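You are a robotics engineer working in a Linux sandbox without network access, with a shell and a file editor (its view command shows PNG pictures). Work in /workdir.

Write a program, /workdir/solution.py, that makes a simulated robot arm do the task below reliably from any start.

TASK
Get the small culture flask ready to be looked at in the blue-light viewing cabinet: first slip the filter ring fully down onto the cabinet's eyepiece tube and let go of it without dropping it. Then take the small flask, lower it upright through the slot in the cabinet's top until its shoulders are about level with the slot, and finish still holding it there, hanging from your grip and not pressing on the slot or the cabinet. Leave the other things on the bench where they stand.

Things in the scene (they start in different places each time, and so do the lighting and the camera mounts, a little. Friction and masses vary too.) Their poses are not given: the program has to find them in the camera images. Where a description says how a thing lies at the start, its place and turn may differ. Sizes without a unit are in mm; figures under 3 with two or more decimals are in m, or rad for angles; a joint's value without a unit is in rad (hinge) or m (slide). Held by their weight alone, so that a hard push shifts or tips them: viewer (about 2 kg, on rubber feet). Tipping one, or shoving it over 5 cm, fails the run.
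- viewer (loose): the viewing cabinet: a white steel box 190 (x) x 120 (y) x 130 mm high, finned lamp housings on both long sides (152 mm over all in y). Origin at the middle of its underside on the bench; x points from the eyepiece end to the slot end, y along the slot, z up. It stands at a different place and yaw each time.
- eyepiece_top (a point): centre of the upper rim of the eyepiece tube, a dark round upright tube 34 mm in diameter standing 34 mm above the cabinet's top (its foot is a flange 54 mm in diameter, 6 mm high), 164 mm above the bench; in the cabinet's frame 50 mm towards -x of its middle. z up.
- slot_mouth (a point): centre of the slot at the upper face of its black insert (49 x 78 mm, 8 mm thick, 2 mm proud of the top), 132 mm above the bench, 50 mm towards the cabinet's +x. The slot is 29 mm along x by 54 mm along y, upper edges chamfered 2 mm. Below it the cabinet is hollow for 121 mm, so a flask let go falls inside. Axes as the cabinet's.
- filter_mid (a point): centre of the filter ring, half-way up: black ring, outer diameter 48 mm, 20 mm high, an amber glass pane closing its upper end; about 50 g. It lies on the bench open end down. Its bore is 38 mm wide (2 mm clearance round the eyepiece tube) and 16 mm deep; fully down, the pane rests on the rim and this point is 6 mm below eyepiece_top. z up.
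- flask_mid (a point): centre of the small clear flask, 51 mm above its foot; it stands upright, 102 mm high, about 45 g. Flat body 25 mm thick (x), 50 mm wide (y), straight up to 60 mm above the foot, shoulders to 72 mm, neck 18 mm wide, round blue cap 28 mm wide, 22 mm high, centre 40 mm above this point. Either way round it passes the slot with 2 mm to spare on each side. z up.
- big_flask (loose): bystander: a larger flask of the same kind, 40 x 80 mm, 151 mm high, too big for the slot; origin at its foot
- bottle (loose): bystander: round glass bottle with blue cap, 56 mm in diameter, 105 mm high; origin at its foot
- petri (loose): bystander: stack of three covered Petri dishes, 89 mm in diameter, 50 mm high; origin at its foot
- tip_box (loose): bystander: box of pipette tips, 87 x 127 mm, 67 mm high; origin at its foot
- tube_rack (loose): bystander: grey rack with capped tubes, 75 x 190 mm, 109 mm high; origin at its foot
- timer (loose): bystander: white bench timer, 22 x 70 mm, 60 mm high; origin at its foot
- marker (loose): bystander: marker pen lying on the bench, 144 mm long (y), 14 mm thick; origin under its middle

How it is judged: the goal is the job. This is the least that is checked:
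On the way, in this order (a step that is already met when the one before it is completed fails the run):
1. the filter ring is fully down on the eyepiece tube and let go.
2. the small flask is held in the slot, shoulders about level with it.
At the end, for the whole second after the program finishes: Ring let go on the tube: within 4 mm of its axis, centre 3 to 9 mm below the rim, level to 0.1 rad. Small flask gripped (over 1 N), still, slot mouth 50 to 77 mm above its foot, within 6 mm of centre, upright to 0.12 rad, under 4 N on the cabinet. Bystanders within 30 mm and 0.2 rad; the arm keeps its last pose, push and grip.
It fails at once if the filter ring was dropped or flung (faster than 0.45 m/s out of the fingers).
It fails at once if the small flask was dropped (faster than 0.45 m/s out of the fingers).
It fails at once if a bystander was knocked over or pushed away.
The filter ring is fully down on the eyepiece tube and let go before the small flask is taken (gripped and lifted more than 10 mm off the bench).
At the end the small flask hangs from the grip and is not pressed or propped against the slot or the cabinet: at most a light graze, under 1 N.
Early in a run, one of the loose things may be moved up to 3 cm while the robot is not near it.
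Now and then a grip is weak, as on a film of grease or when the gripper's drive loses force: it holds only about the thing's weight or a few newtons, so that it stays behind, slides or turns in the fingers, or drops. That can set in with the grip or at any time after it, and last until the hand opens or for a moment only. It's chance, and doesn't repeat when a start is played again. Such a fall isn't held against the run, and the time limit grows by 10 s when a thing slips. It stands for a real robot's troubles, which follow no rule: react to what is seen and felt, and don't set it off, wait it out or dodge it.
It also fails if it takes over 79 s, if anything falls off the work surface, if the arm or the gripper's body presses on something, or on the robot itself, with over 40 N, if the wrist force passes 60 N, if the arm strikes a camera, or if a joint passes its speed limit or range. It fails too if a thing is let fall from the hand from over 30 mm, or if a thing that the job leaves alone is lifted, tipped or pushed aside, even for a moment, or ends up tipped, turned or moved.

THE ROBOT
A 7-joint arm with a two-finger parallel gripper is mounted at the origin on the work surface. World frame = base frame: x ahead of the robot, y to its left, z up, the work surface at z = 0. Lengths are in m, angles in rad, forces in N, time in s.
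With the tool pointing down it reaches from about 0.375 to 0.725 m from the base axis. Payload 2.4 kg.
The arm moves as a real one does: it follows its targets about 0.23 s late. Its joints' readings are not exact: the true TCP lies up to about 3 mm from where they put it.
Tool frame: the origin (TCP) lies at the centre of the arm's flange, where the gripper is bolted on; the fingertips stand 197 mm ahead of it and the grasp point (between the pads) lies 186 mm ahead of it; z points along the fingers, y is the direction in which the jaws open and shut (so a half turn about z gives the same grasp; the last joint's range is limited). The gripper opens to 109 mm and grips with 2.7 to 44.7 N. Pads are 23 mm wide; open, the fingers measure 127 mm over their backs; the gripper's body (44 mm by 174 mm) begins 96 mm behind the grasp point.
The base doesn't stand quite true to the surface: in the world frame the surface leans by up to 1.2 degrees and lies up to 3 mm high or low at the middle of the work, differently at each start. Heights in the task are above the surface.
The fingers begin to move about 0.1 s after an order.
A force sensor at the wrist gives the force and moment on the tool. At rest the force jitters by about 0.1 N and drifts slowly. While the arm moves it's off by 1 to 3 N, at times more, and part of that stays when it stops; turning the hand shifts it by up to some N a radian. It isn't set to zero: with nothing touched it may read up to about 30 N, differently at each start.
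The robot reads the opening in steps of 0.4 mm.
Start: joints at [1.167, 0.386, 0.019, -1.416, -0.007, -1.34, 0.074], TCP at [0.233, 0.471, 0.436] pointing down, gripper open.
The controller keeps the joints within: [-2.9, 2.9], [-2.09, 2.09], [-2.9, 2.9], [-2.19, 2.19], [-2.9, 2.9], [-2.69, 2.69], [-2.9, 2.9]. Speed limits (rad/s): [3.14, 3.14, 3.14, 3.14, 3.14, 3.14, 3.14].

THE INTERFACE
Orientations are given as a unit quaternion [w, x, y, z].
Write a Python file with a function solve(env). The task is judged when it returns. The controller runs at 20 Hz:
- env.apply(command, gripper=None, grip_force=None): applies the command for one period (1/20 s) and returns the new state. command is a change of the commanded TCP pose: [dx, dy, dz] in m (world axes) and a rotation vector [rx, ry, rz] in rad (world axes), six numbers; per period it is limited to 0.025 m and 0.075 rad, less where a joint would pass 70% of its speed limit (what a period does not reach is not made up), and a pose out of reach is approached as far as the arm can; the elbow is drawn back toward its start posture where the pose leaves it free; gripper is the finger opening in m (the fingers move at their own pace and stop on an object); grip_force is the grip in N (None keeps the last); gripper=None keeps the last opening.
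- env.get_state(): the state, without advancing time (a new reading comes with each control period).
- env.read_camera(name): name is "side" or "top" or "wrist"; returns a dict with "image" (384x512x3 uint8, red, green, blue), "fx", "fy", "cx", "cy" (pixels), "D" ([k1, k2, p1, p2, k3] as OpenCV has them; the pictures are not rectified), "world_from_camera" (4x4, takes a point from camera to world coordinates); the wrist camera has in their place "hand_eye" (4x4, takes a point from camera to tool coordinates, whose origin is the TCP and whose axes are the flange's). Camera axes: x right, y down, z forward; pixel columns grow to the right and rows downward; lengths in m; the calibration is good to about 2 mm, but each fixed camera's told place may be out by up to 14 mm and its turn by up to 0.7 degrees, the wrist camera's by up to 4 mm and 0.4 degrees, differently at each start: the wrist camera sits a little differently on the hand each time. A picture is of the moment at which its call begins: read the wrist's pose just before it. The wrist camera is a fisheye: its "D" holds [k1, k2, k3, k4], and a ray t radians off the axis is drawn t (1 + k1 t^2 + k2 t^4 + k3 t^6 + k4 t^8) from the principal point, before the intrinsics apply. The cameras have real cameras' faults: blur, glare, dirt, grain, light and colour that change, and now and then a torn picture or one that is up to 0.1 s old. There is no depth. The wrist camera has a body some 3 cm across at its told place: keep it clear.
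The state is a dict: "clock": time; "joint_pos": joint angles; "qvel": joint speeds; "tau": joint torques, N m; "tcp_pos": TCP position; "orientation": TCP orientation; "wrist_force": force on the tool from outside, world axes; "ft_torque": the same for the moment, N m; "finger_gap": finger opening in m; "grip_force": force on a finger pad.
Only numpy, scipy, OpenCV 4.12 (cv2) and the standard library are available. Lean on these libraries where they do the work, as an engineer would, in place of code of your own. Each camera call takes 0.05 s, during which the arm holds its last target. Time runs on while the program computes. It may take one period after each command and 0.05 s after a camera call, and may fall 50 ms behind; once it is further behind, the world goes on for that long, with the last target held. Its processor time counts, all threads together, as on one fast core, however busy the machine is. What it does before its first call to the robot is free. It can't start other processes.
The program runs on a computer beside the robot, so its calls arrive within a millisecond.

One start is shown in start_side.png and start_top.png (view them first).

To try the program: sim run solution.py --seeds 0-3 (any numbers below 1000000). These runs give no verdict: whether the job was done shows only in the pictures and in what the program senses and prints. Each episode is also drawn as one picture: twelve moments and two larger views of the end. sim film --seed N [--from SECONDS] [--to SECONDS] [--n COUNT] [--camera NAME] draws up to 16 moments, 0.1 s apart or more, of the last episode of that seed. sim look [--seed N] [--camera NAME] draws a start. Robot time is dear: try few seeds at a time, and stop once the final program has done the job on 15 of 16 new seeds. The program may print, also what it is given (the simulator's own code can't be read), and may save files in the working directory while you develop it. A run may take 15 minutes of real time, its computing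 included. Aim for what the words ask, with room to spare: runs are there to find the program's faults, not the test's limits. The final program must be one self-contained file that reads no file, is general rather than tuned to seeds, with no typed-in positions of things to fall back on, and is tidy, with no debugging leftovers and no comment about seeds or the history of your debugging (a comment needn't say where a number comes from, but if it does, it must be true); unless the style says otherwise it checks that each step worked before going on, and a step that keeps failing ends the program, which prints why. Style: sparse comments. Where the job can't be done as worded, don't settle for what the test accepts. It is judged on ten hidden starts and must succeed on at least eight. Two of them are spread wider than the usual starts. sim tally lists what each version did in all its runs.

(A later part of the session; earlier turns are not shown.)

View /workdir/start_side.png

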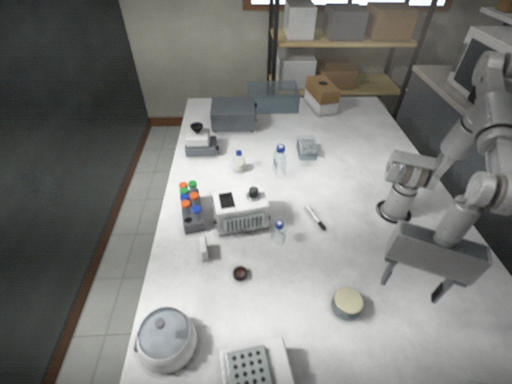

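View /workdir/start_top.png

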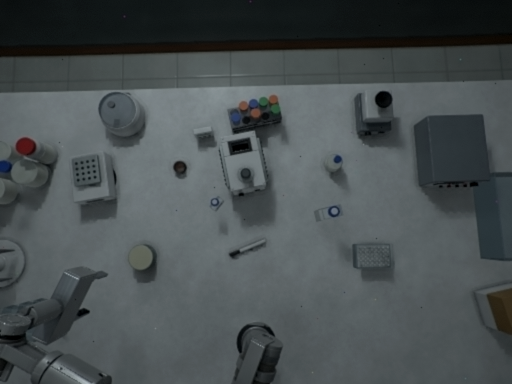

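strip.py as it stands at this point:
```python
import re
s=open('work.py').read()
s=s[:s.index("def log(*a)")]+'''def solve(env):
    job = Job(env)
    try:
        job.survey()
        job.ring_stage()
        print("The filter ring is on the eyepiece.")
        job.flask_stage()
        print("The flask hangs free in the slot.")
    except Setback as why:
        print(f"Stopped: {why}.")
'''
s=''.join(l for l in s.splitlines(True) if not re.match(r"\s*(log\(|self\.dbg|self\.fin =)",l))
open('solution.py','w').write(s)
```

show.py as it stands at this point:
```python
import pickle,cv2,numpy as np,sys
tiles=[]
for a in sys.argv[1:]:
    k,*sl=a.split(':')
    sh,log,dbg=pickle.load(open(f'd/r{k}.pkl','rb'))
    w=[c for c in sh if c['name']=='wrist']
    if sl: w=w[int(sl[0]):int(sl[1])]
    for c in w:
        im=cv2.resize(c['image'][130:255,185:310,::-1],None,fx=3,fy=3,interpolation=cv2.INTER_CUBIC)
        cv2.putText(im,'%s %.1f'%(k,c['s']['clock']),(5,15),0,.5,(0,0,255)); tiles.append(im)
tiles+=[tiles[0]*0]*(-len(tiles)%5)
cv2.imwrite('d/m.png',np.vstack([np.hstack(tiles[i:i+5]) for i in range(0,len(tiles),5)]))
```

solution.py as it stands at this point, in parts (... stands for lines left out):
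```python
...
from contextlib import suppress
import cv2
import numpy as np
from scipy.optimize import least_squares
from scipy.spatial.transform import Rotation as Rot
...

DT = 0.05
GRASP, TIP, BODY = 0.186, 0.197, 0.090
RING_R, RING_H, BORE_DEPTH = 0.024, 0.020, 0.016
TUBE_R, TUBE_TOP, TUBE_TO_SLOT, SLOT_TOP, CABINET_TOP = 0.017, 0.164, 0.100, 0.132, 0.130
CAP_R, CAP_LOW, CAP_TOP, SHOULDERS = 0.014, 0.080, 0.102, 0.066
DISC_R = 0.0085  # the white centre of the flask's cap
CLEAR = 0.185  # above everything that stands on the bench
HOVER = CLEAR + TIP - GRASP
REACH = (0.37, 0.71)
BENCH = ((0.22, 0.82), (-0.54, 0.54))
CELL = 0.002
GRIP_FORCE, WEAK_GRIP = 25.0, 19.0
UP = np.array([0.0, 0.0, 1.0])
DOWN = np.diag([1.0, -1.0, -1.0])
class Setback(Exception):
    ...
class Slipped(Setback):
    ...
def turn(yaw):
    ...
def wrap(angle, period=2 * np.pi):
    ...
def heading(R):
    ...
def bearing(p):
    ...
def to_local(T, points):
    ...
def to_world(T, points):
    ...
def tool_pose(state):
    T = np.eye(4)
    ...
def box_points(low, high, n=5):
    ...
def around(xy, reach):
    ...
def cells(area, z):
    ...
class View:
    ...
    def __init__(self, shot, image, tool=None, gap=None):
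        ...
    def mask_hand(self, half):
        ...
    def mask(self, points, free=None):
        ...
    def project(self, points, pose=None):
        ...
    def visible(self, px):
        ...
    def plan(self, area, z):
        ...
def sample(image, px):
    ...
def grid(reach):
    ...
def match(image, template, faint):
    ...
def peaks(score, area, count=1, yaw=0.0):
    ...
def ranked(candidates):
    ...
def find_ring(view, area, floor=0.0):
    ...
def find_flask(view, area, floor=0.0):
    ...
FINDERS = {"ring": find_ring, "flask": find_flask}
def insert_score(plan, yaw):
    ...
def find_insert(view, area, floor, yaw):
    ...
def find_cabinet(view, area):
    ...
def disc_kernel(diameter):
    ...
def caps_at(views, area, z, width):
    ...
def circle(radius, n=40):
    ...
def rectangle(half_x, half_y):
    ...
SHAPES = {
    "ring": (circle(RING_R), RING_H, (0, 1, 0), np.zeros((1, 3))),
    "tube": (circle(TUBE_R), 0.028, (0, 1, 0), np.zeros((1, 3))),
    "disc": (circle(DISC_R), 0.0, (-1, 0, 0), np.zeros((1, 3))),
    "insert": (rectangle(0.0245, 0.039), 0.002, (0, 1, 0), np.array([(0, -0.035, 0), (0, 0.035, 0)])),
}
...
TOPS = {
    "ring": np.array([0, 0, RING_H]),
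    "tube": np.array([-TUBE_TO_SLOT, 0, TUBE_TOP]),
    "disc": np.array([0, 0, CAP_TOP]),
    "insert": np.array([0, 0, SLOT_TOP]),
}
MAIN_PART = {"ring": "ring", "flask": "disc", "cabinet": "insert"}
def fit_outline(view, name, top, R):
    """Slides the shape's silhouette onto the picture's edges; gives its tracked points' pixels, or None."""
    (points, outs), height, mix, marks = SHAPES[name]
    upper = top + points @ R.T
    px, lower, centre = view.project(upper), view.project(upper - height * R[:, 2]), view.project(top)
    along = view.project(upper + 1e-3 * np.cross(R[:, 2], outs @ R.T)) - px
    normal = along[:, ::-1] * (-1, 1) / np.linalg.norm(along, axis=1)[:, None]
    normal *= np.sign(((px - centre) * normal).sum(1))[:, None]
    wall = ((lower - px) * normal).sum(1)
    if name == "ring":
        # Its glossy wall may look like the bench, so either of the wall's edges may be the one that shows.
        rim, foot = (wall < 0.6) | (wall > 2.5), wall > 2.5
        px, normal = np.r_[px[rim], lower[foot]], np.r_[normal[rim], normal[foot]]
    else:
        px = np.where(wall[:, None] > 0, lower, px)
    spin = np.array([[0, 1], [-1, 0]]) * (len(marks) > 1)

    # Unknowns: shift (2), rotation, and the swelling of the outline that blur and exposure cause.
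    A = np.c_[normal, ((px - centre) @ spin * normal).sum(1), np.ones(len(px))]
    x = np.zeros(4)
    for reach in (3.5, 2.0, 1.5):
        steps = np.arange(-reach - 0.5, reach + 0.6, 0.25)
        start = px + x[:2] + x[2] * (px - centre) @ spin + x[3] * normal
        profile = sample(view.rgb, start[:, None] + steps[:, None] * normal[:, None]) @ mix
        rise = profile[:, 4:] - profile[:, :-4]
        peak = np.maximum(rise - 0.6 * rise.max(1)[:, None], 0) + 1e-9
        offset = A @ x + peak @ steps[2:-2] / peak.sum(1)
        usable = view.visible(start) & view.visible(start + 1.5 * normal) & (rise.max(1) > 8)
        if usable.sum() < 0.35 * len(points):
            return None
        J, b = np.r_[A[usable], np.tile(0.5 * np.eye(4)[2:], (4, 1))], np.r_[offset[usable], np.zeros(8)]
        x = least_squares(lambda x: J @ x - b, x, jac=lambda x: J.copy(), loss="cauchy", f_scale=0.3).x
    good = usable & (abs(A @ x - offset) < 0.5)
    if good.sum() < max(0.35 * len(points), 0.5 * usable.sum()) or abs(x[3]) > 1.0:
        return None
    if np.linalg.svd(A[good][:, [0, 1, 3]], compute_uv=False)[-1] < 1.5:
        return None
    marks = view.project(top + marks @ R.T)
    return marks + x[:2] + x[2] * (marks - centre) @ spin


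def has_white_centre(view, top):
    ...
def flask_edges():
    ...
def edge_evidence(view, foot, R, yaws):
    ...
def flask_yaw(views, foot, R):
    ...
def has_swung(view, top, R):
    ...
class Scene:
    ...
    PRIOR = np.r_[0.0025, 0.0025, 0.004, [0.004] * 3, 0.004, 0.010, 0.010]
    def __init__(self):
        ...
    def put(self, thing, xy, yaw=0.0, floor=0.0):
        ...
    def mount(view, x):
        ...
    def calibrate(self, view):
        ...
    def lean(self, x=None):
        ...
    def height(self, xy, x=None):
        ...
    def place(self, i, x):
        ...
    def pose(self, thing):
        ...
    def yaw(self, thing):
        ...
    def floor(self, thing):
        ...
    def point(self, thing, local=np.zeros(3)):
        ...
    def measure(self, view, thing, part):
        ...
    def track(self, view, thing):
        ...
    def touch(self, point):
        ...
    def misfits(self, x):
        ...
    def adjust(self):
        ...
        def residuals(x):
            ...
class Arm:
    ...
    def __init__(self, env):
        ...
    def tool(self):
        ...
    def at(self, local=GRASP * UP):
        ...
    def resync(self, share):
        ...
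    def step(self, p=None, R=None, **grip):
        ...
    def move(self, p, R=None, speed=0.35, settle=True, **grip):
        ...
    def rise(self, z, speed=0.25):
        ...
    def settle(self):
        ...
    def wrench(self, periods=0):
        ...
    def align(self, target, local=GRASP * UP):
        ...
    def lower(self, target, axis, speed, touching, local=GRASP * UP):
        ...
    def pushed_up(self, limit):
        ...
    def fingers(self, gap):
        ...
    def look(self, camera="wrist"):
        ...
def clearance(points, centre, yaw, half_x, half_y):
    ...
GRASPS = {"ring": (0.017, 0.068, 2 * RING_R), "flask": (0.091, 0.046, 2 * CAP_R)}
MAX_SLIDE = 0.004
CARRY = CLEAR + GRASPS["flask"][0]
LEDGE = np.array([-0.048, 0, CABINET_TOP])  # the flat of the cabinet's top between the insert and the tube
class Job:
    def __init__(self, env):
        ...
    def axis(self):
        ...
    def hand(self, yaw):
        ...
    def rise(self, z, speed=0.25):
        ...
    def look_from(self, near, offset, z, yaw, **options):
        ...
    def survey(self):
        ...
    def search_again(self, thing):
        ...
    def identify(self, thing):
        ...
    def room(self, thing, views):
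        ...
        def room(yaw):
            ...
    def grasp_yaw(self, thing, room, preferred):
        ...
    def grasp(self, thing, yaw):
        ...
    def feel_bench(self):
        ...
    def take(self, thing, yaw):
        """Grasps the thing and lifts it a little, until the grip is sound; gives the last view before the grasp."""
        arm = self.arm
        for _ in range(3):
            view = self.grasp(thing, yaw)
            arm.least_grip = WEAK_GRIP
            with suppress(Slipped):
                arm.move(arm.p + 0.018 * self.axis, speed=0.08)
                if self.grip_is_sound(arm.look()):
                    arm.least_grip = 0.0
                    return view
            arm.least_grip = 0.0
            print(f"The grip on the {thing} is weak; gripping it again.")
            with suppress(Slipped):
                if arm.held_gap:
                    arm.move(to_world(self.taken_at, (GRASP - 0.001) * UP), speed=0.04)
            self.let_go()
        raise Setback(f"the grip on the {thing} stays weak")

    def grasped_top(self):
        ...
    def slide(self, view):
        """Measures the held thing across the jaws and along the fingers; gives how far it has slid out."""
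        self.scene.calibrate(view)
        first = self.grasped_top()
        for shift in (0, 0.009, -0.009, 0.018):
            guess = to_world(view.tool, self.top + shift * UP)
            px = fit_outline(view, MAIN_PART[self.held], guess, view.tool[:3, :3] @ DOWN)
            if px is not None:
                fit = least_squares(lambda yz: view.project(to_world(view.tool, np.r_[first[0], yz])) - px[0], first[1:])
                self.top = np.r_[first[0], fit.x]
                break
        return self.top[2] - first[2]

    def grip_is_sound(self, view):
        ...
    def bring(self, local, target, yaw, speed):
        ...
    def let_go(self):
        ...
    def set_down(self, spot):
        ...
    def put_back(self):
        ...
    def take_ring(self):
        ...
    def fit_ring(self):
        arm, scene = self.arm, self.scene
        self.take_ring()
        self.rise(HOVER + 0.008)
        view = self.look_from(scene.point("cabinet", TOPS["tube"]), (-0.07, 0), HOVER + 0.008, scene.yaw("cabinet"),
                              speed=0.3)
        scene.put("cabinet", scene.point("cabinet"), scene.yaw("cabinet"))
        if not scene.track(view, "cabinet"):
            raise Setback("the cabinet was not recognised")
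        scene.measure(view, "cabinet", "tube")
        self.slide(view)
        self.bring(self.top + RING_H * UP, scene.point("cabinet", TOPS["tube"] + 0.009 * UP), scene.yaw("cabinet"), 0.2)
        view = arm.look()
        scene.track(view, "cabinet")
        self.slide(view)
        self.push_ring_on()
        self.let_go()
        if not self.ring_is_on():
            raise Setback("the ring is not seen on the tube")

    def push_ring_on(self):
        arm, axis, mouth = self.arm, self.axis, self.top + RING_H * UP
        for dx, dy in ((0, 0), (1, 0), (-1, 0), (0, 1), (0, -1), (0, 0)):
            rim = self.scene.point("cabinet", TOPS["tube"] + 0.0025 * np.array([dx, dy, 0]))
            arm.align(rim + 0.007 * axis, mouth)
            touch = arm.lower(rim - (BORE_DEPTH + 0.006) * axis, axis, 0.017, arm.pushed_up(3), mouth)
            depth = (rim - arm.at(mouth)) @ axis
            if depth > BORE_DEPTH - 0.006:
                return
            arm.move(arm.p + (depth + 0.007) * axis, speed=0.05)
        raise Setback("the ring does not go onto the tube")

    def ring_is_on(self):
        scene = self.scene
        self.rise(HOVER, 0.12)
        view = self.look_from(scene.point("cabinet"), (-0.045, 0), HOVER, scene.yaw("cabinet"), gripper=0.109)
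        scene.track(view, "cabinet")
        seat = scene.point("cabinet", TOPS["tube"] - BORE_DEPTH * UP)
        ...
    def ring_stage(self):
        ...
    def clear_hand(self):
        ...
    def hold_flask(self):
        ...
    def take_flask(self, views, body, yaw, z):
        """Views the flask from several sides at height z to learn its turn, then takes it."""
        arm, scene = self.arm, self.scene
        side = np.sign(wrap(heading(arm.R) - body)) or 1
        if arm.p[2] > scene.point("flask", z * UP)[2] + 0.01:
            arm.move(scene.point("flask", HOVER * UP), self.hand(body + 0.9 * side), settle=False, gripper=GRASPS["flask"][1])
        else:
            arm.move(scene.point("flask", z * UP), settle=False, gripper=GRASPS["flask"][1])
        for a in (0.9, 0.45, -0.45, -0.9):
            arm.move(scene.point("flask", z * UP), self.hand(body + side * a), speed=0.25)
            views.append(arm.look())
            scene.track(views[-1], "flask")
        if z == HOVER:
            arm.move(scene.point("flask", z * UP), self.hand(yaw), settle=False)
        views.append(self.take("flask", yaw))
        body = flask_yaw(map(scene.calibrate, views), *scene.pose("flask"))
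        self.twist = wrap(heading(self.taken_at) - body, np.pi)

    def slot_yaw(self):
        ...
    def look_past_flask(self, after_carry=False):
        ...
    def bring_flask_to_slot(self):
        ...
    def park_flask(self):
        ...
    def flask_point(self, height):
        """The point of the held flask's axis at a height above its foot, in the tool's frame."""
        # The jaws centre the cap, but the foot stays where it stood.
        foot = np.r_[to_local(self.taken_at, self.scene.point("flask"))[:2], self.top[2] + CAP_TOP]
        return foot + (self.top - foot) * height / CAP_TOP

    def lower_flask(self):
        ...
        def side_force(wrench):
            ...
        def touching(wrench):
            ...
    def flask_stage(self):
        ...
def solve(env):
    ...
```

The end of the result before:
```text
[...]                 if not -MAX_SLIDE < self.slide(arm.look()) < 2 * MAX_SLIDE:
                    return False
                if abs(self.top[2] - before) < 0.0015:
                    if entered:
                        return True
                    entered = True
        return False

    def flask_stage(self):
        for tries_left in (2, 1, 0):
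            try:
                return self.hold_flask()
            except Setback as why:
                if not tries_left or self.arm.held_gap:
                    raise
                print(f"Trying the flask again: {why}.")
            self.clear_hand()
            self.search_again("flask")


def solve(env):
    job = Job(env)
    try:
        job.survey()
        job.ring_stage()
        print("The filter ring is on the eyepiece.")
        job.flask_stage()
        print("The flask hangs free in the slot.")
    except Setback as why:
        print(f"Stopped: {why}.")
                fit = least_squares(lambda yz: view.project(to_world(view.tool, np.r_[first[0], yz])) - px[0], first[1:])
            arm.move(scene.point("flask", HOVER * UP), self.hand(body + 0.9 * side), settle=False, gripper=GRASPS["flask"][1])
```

```bash
cd /workdir; python3 - <<'E'
s=open('work.py').read()
def rep(a,b):
    global s
    assert s.count(a)==1,(s.count(a),a); s=s.replace(a,b)
rep('''                    arm.move(to_world(self.taken_at, (GRASP - 0.001) * UP), speed=0.04)
''','''                    arm.move(arm.at())
                    arm.lower(to_world(self.taken_at, GRASP * UP), self.axis, 0.02, arm.pushed_up(2))
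''')
rep("touch = arm.lower(rim","arm.lower(rim"); rep("log('ring depth', touch,","log('ring depth',")
rep("if depth > BORE_DEPTH - 0.006:","if depth > BORE_DEPTH / 2:")
rep("# above everything that stands on the bench","# above the cabinet and the things around it")
rep("but the foot stays where it stood.","while the foot is taken to stay where it stood.")
rep('''                fit = least_squares(lambda yz: view.project(to_world(view.tool, np.r_[first[0], yz])) - px[0], first[1:])
                self.top = np.r_[first[0], fit.x]
''','''                x = first[0]
                fit = least_squares(lambda yz: view.project(to_world(view.tool, np.r_[x, yz])) - px[0], first[1:])
                self.top = np.r_[x, fit.x]
''')
rep('''        side = np.sign(wrap(heading(arm.R) - body)) or 1
''','''        side, opening = np.sign(wrap(heading(arm.R) - body)) or 1, GRASPS["flask"][1]
''')
rep('''side), settle=False, gripper=GRASPS["flask"][1])''','side), settle=False, gripper=opening)')
rep('''z * UP), settle=False, gripper=GRASPS["flask"][1])''','z * UP), settle=False, gripper=opening)')
rep('''        J, b = np.r_[A[usable], np.tile(0.5 * np.eye(4)[2:], (4, 1))], np.r_[offset[usable], np.zeros(8)]
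''','''        J, b = np.r_[A[usable], prior], np.r_[offset[usable], np.zeros(len(prior))]
''')
rep('''    x = np.zeros(4)
    for reach''','''    x, prior = np.zeros(4), np.tile(0.5 * np.eye(4)[2:], (4, 1))
    for reach''')
open('work.py','w').write(s)
E
python3 strip.py; awk 'length>120' solution.py; sed -n 365,722p solution.py;  sim run dev.py --seeds 41,14,35,59 | grep -v "search\|pitch\|first body\| body \|drawn\| grip "
```

```text

    PRIOR = np.r_[0.0025, 0.0025, 0.004, [0.004] * 3, 0.004, 0.010, 0.010]

    def __init__(self):
        self.x = np.zeros(9)
        self.floors = []
        self.index = {}
        self.sightings = []
        self.touches = []

    def put(self, thing, xy, yaw=0.0, floor=0.0):
        self.index[thing] = len(self.x)
        self.x = np.r_[self.x, xy[:2], floor, yaw]
        self.floors.append(floor)

    @staticmethod
    def mount(view, x):
        T = view.mount.copy()
        T[:3, :3] = cv2.Rodrigues(x[3:6])[0] @ T[:3, :3]
        T[:3, 3] += x[:3]
        return T

    def calibrate(self, view):
        view.pose = view.tool @ self.mount(view, self.x)
        return view

    def lean(self, x=None):
        x = self.x if x is None else x
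        return cv2.Rodrigues(np.array([x[8], -x[7], 0]))[0]

    def height(self, xy, x=None):
        x = self.x if x is None else x
        return x[6] + x[7] * (xy[0] - 0.55) + x[8] * xy[1]

    def place(self, i, x):
        return np.r_[x[i:i + 2], self.height(x[i:i + 2], x) + x[i + 2]], self.lean(x) @ turn(x[i + 3])

    def pose(self, thing):
        return self.place(self.index[thing], self.x)

    def yaw(self, thing):
        return self.x[self.index[thing] + 3]

    def floor(self, thing):
        return self.floors[(self.index[thing] - 9) // 4]

    def point(self, thing, local=np.zeros(3)):
        p, R = self.pose(thing)
        return p + local @ R.T

    def measure(self, view, thing, part):
        """Adds a sighting of the part, if it is seen about where it is expected."""
        marks = TOPS[part] + SHAPES[part][3]
        p, R = self.pose(thing)
        px = fit_outline(self.calibrate(view), part, p + R @ TOPS[part], R)
        if px is None or abs(px - view.project(p + marks @ R.T)).max() > 2.5:
            return False
        if part == "disc" and not has_white_centre(view, p + R @ TOPS[part]):
            return False
        self.sightings.append((view, self.index[thing], marks, px))
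        self.adjust()
        return True

    def track(self, view, thing):
        """Measures the thing, searching around its last known place if it is no longer there."""
        if self.measure(view, thing, MAIN_PART[thing]):
            return True
        p, before = self.point(thing), self.index[thing]
        if thing == "cabinet":
            score, xy, yaw = find_insert(view, around(p, 0.11), p[2], self.yaw(thing))[0]
        else:
            score, xy, yaw = FINDERS[thing](view, around(p, 0.07), p[2])[0]
        if score > 0.55 and np.linalg.norm(xy - p[:2]) < 0.07:
            self.put(thing, xy, yaw, self.floor(thing))
            if self.measure(view, thing, MAIN_PART[thing]):
                return True
        self.index[thing] = before
        return False

    def touch(self, point):
        """Adds a point at which the fingertips have touched the bench."""
        self.touches.append(point)
        self.adjust()

    def misfits(self, x):
        places = {i: self.place(i, x) for i in {s[1] for s in self.sightings}}
        mount = self.mount(self.sightings[0][0], x)
        return [(view.project(places[i][0] + marks @ places[i][1].T, view.tool @ mount) - px).ravel()
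                for view, i, marks, px in self.sightings]

    def adjust(self):
        """Fits everything to the sightings and touches, dropping sightings that disagree with the rest."""
        x0 = self.x.copy()
        x0[:9], x0[11::4] = 0, self.floors
        sigma = np.r_[self.PRIOR, np.tile([0.05, 0.05, 0.0005, 1.0], len(self.floors))]

        def residuals(x):
            heights = np.array([self.height(p, x) - p[2] for p in self.touches])
            return np.r_[np.concatenate(self.misfits(x)) / 0.2, heights / 0.0004, (x - x0) / sigma]

        while True:
            self.x = least_squares(residuals, self.x, loss="soft_l1", f_scale=1.5, x_scale=0.003, ftol=1e-3,
                                   max_nfev=10).x
            errors = [abs(m).max() for m in self.misfits(self.x)]
            if max(errors) < 0.6 or len(errors) < 4:
                return
            del self.sightings[np.argmax(errors)]


# ---------------------------------------------------------------- the arm

class Arm:
    """Moves the grasp point; p and R keep count of the commanded pose."""

    def __init__(self, env):
        self.env = env
        self.state = env.get_state()
        self.held_gap, self.least_grip = None, 0.0
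        self.p, self.R = self.at(), self.tool[:3, :3]

    @property
    def tool(self):
        return tool_pose(self.state)

    def at(self, local=GRASP * UP):
        return to_world(self.tool, local)

    def resync(self, share):
        """Corrects the count by the pose read at rest, as part of a command may not have been carried out."""
        miss = Rot.from_matrix(self.tool[:3, :3] @ self.R.T).as_rotvec()
        self.p = self.p + share * (self.at() - self.p)
        self.R = Rot.from_rotvec(share * miss).as_matrix() @ self.R

    def step(self, p=None, R=None, **grip):
        p, R = self.p if p is None else p, self.R if R is None else R
        shift = p - self.p - GRASP * (R - self.R)[:, 2]
        self.state = self.env.apply(np.r_[shift, Rot.from_matrix(R @ self.R.T).as_rotvec()], **grip)
        self.p, self.R = p, R
        if self.held_gap and self.state["finger_gap"] < self.held_gap - 0.006:
            self.held_gap = None
            raise Slipped("it slipped out of the fingers")
        if self.state["grip_force"] < self.least_grip:
            raise Slipped("the grip has lost its force")

    def move(self, p, R=None, speed=0.35, settle=True, **grip):
        """Moves on an arc about the base, turning the hand the way that keeps the last joint in its range."""
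        R0 = self.R
        start, end = (np.array([np.hypot(*q[:2]), bearing(q), q[2]]) for q in (self.p, p))
        swing = Rot.from_matrix((R0 if R is None else R) @ R0.T).as_rotvec()
        if abs(wrap(heading(R0) - start[1]) + swing[2] + start[1] - end[1]) > np.pi:
            swing *= 1 - 2 * np.pi / np.linalg.norm(swing)
        distance = np.linalg.norm((end - start) * (1, max(start[0], end[0]), 1))
        cruise = max(distance / speed, np.linalg.norm(swing) / 1.35, 0.1)
        pace = np.convolve(np.ones(int(np.ceil(cruise / DT))), np.hanning(12 if self.held_gap else 8)[1:-1])
        for u in np.cumsum(pace) / pace.sum():
            r, a, z = start + u * (end - start)
            self.step(turn(a) @ (r, 0, z), Rot.from_rotvec(u * swing).as_matrix() @ R0, **grip)
        if settle:
            self.settle()
            self.resync(1.0 if np.linalg.norm(self.at() - self.p) > 0.002 else 0.5)

    def rise(self, z, speed=0.25):
        if z > self.p[2]:
            self.move(np.r_[self.p[:2], z], speed=speed, settle=False)

    def settle(self):
        for n in range(25):
            before = self.tool
            self.step()
            change = abs(self.tool - before)
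            if n > 2 and change[:3, 3].max() < 0.00025 and change[:3, :3].max() < 0.001:
                return

    def wrench(self, periods=0):
        """Force and moment at the wrist: as last read, or averaged while holding still."""
        readings = []
        for _ in range(periods):
            self.step()
            readings.append(self.wrench())
        return np.mean(readings, axis=0) if periods else np.r_[self.state["wrist_force"], self.state["ft_torque"]]

    def align(self, target, local=GRASP * UP):
        """Trims out the joints' friction until the tool's point `local` rests on the target."""
        close = 0
        for _ in range(30):
            error = target - self.at(local)
            close = close + 1 if np.linalg.norm(error) < 0.0004 else 0
            if close > 2:
                return
            self.step(self.p + 0.12 * error)
        if np.linalg.norm(error) > 0.003:
            raise Setback("the arm could not get there")

    def lower(self, target, axis, speed, touching, local=GRASP * UP):
        """Lowers the tool's point `local` along the axis onto the target; stops and gives True on a touch."""
        lead = self.p - self.at(local)
        left = max((self.at(local) - target) @ axis, 0)
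        for _ in range(int(left / speed / DT) + 20):
            error = self.at(local) - target
            if touching(self.wrench()):
                self.step(self.p + axis * ((self.at(local) + lead - self.p) @ axis + 0.0005))
                return True
            if error @ axis < 0.0005:
                break
            drop = min(speed * DT, left)
            left -= drop
            self.step(self.p - drop * axis - 0.08 * (error - (error @ axis) * axis))
        return False

    def pushed_up(self, limit):
        """A test for `lower`: has the upward force grown by the limit since now?"""
        zero = self.wrench(3)[2]
        return lambda wrench: wrench[2] - zero > limit

    def fingers(self, gap):
        self.held_gap, still = None, 0
        for n in range(40):
            before = self.state["finger_gap"]
            self.step(gripper=gap, grip_force=GRIP_FORCE)
            still = still + 1 if n > 2 and abs(self.state["finger_gap"] - before) < 0.0002 else 0
            if still > 2:
                break
        return self.state["finger_gap"]

    def look(self, camera="wrist"):
        """The median of three pictures, which removes a torn or stale one."""
        shots = [self.env.read_camera(camera)]
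        self.state = self.env.get_state()
        shots += [self.env.read_camera(camera) for _ in range(2)]
        a, b, c = (s["image"] for s in shots)
        image = np.maximum(np.minimum(a, b), np.minimum(np.maximum(a, b), c))
        if camera != "wrist":
            return View(shots[0], image)
        return View(shots[0], image, self.tool, self.state["finger_gap"])


def clearance(points, centre, yaw, half_x, half_y):
    """Distance on the bench's plane from a turned rectangle to the nearest of the points."""
    local = abs((points - centre) @ turn(yaw))[:, :2] - (half_x, half_y)
    return (np.linalg.norm(np.maximum(local, 0), axis=1) + np.minimum(local.max(1), 0)).min(initial=1.0)


# ---------------------------------------------------------------- the job

# Height of the grasp point above the thing's foot, opening on the way in, and the gap when it is held.
GRASPS = {"ring": (0.017, 0.068, 2 * RING_R), "flask": (0.091, 0.046, 2 * CAP_R)}
MAX_SLIDE = 0.004
CARRY = CLEAR + GRASPS["flask"][0]
LEDGE = np.array([-0.048, 0, CABINET_TOP])  # the flat of the cabinet's top between the insert and the tube


class Job:
    def __init__(self, env):
        self.arm, self.scene = Arm(env), Scene()
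        self.guesses = {}
        self.ring_turn = 0.0
        self.held = self.taken_at = self.top = self.twist = None

    @property
    def axis(self):
        return self.scene.lean()[:, 2]

    def hand(self, yaw):
        return self.scene.lean() @ turn(yaw) @ DOWN

    def rise(self, z, speed=0.25):
        self.arm.rise(self.scene.height(self.arm.p) + z, speed)

    def look_from(self, near, offset, z, yaw, **options):
        xy = near[:2] + turn(yaw)[:2, :2] @ offset
        xy *= np.clip(np.hypot(*xy), *REACH) / np.hypot(*xy)
        self.arm.move(np.r_[xy, z + self.scene.height(xy)], self.hand(yaw), **options)
        return self.scene.calibrate(self.arm.look())

    # Finding things

    def survey(self):
        for _ in range(3):
            top = self.arm.look("top")
            score, xy, yaw = find_cabinet(top, BENCH)[0]
            if score > 0.55:
                self.scene.put("cabinet", xy, yaw)
                self.guesses = {thing: finder(top, BENCH) for thing, finder in FINDERS.items()}
                return
        raise Setback("the cabinet was not found")

    def search_again(self, thing):
        p = self.arm.p
        views = [self.look_from(p, (-0.08, 0), HOVER + 0.05, bearing(p), gripper=0.109), self.arm.look("top")]
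        self.guesses[thing] = ranked(c for view in views for c in FINDERS[thing](view, BENCH))[:3]

    def identify(self, thing):
        """Looks from two sides at the places where the thing may be, until it is recognised; gives the views."""
        for score, xy, _ in self.guesses[thing]:
            if score < 0.45:
                break
            self.scene.put(thing, xy)
            side = 1 if self.arm.p[1] > xy[1] else -1
            views, seen = [], False
            for s in (side, -side):
                views.append(self.look_from(xy, (-0.055, 0.03 * s), HOVER, bearing(xy) - 0.5 * s, gripper=0.109))
                seen |= self.scene.track(views[-1], thing)
                xy = self.scene.point(thing)
            if seen:
                return views
        raise Setback(f"the {thing} was not found standing upright")

    # Taking and setting down

    def room(self, thing, views):
        """A function giving, for a turn of the hand, its least distance from the neighbours when it grasps."""
        z, opening, _ = GRASPS[thing]
        centre = self.scene.point(thing)
        area = around(centre, 0.16)
        low, tall = caps_at(views, area, centre[2] + 0.097, 0.012), caps_at(views, area, centre[2] + 0.147, 0.026)
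        low, tall = (c[np.linalg.norm((c - centre)[:, :2], axis=1) > 0.04] for c in (low, tall))
        cabinet = self.scene.point("cabinet", box_points((-0.15, -0.076, 0), (0.05, 0.076, 0), 21)[::21])

        def room(yaw):
            fingers, body = (centre, yaw, 0.012, opening / 2 + 0.012), (centre, yaw, 0.022, 0.087)
            gaps = [clearance(cabinet, *fingers), clearance(low, *fingers) - 0.012, clearance(tall, *fingers) - 0.02]
            if z + GRASP - BODY < TUBE_TOP:
                gaps += [clearance(cabinet, *body), clearance(tall, *body), max(clearance(low, *body), 0) + 0.008]
            return min(gaps)

        return room

    def grasp_yaw(self, thing, room, preferred):
        yaws = preferred + np.radians(np.arange(-90, 90, 7.5))
        yaw = max(yaws, key=lambda a: min(room(a), 0.025) - 0.003 * abs(a - preferred))
        if room(yaw) < -0.015:
            raise Setback(f"there is no room for the hand at the {thing}")
        radial = bearing(self.scene.point(thing))
        return yaw if abs(yaw - radial) < 2.0 else radial + wrap(yaw - radial, np.pi)

    def grasp(self, thing, yaw):
        """From above the thing: looks once more and closes the fingers on it; gives that view."""
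        arm, scene = self.arm, self.scene
        z, opening, width = GRASPS[thing]
        above = scene.point(thing, (z + 0.031) * UP)
        arm.move(above, self.hand(yaw), speed=0.25, gripper=opening)
        view = arm.look()
        if not scene.track(view, thing):
            raise Setback(f"the {thing} is not seen below the hand")
        if np.linalg.norm((scene.point(thing, (z + 0.031) * UP) - above)[:2]) > 0.007:
            raise Setback(f"the {thing} has moved")
        if thing == "ring":
            self.feel_bench()
        elif arm.lower(scene.point(thing, z * UP), self.axis, 0.045, arm.pushed_up(4)):
            raise Setback("the fingers met something on the way down to the flask")
        arm.align(scene.point(thing, z * UP))
        gap = arm.fingers(0.0)
        if abs(gap - width) > 0.003:
            arm.fingers(opening)
            raise Setback(f"the fingers missed the {thing}")
        self.held, self.taken_at, arm.held_gap = thing, arm.tool, gap
        self.top = self.grasped_top()
        return view
seed 41: ran (59.3 s, 1.0 s of it while the program computed)
  peaks (forces smoothed over 0.04 s; joint_speed as a share of its limit): {'wrist_N': 9.18, 'joint_speed': 0.49}
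  printed:
    5.6 room 0.067 0.17 0.17
    7.0 room 0.065 0.17 0.17
    10.3 bench [-0.063  0.017  6.036]
    12.5 gap 0.046948 25.003230563888792
    22.3 ring depth [ 0.155  0.203 17.267]
    24.5 on tube 0.89 [0. 0.] [ -1.235  -0.751  -0.422   2.911  -0.367   1.255   6.673  -0.93  -11.686]
    28.3 room 0.104 -1.0 -1.0
    38.7 gap 0.027548 18.703343868255615
    43.9 gap 0.027548 25.000309646129608
    54.2 lower False [ 0.185 -0.052  0.503] [-0.024 -0.025  0.   ] -0.25 0.003
    57.5 lower False [ 0.083  0.329 -0.246] [-0.024  0.032 -0.   ] -0.15 0.0
    57.7 done
    REC 6811
seed 14: ran (51.35 s, 1.05 s of it while the program computed)
  peaks (forces smoothed over 0.04 s; joint_speed as a share of its limit): {'wrist_N': 6.57, 'joint_speed': 0.46}
  printed:
    5.6 room 0.025 0.17 0.17
    6.7 room 0.034 0.04 0.17
    10.6 bench [-0.049  0.019  2.565]
    12.9 gap 0.047724 25.005515561715583
    21.7 ring depth [ 0.129  0.102 16.244]
    23.9 on tube 0.86 [0. 0.] [ 1.697 -2.442 -0.962 -2.071 -1.395  1.972  2.801  6.854 -5.496]
    27.6 room 0.077 1.72 1.72
    37.5 gap 0.027548 25.000116527080536
    46.8 lower False [ 0.015  0.004 -0.189] [0.011 0.006 0.   ] -0.13 0.001
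    49.5 lower False [-0.061 -0.05  -0.293] [0.004 0.    0.   ] 0.04 -0.002
    49.7 done
    REC 1212
seed 35: ran (64.82 s, 0.87 s of it while the program computed)
  peaks (forces smoothed over 0.04 s; joint_speed as a share of its limit): {'wrist_N': 12.3, 'joint_speed': 0.46}
  printed:
    6.7 room 0.042 0.35 0.35
    7.9 room 0.04 0.35 0.35
    11.6 bench [-0.113 -0.007  2.412]
    13.9 gap 0.047724 25.0019183886252
    18.8 bench [ 0.027 -0.009  0.259]
    21.1 gap 0.04656 25.00598974584136
    29.8 ring depth [-0.605  0.318 12.391]
    32.0 on tube 0.53 [0. 2.] [ 1.955 -1.593 -2.287 -2.788 -0.337  2.668  0.561 -0.465  2.661]
    35.5 room 0.166 1.03 1.03
    45.0 gap 0.027548 10.48950344324112
    50.9 gap 0.027548 24.95627224445343
    60.3 lower False [-0.066 -0.024 -0.07 ] [0.003 0.012 0.   ] -0.01 0.002
    63.0 lower False [-0.18   0.728 -0.116] [-0.006 -0.006 -0.   ] 0.08 -0.001
    63.2 done
    REC 1989
seed 59: ran (58.18 s, 1.18 s of it while the program computed)
  peaks (forces smoothed over 0.04 s; joint_speed as a share of its limit): {'wrist_N': 8.98, 'joint_speed': 0.46}
  printed:
    5.6 room 0.122 0.0 0.0
    6.7 room 0.122 0.0 0.0
    10.0 bench [-0.017  0.036  5.225]
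    12.3 gap 0.047336 24.997818678066324
    17.2 bench [-0.06   0.024 -0.177]
    19.5 gap 0.04656 24.99696762766689
    28.5 ring depth [ 0.135  0.206 16.715]
    30.7 on tube 0.88 [0. 0.] [-0.718  0.755 -2.309  0.203 -2.214  4.506  3.695 -4.489 -9.747]
    34.4 room 0.05 0.86 0.86
    44.4 gap 0.027548 24.98369961977005
    53.6 lower False [-0.093 -0.002 -0.143] [-0.01  -0.002  0.   ] 0.03 0.005
    56.4 lower False [-0.019 -0.155 -0.154] [-0.021  0.028 -0.   ] -0.29 0.011
    56.5 done
    REC 4990
4 run
```

```bash
cd /workdir && grep -n "ring_is_on" -A32 work.py | sed -n 1,120p; python3 show.py 1989:0:15; wc -l solution.py
```

View /workdir/d/m.png

```text
845:        if not self.ring_is_on():
846-            raise Setback("the ring is not seen on the tube")
847-
848-    def push_ring_on(self):
849-        arm, axis, mouth = self.arm, self.axis, self.top + RING_H * UP
850-        for dx, dy in ((0, 0), (1, 0), (-1, 0), (0, 1), (0, -1), (0, 0)):
851-            rim = self.scene.point("cabinet", TOPS["tube"] + 0.0025 * np.array([dx, dy, 0]))
852-            arm.align(rim + 0.007 * axis, mouth)
853-            arm.lower(rim - (BORE_DEPTH + 0.006) * axis, axis, 0.017, arm.pushed_up(3), mouth)
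854-            depth = (rim - arm.at(mouth)) @ axis
855-            log('ring depth', (rim - arm.at(mouth)) * 1e3)
856-            if depth > BORE_DEPTH / 2:
857-                return
858-            arm.move(arm.p + (depth + 0.007) * axis, speed=0.05)
859-        raise Setback("the ring does not go onto the tube")
860-
861:    def ring_is_on(self):
862-        scene = self.scene
863-        self.rise(HOVER, 0.12)
864-        view = self.look_from(scene.point("cabinet"), (-0.045, 0), HOVER, scene.yaw("cabinet"), gripper=0.109)
865-        scene.track(view, "cabinet")
866-        seat = scene.point("cabinet", TOPS["tube"] - BORE_DEPTH * UP)
867-        score, xy, _ = find_ring(scene.calibrate(view), around(seat, 0.06), seat[2])[0]
868-        log('on tube', round(score, 2), (xy - seat[:2]) * 1e3, scene.x[:9] * 1e3)
869-        return score > 0.5 and np.linalg.norm(xy - seat[:2]) < 0.007
870-
871-    def ring_stage(self):
872-        for tries_left in (2, 1, 0):
873-            try:
874-                return self.fit_ring()
875-            except Setback as why:
876-                if not tries_left:
877-                    raise
878-                print(f"Trying the ring again: {why}.")
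879-            from_tube = self.arm.p - self.scene.point("cabinet", TOPS["tube"])
880-            self.clear_hand()
881:            if np.linalg.norm(from_tube[:2]) < 0.07 and self.ring_is_on():
882-                return None
883-            self.search_again("ring")
884-
885-    def clear_hand(self):
886-        if self.arm.held_gap:
887-            with suppress(Slipped):
888-                self.put_back()
889-        if self.held:
890-            self.let_go()
891-        self.rise(HOVER)
892-
893-    # The flask
894-
895-    def hold_flask(self):
896-        scene = self.scene
897-        views = self.identify("flask")
898-        radial = bearing(scene.point("flask"))
899-        body = radial + wrap(flask_yaw(map(scene.calibrate, views), *scene.pose("flask")) - radial, np.pi)
900-        room = self.room("flask", views)
901-        free_all_round = min(room(a) for a in np.linspace(0, np.pi, 12)) > 0.005
902-        self.take_flask(views, body, self.grasp_yaw("flask", room, body), 0.125 if free_all_round else HOVER)
903-
904-        for _ in range(3):
905-            if not self.bring_flask_to_slot():
906-                print("The flask is not held soundly; gripping it again.")
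907-                self.take("flask", self.park_flask())
908-            elif self.lower_flask():
909-                return
910-            else:
911-                print("The flask does not hang freely in the slot; taking it again.")
912-                yaw = self.park_flask()
913-                self.take_flask([], scene.yaw("cabinet"), yaw, 0.125)
1033 solution.py
```

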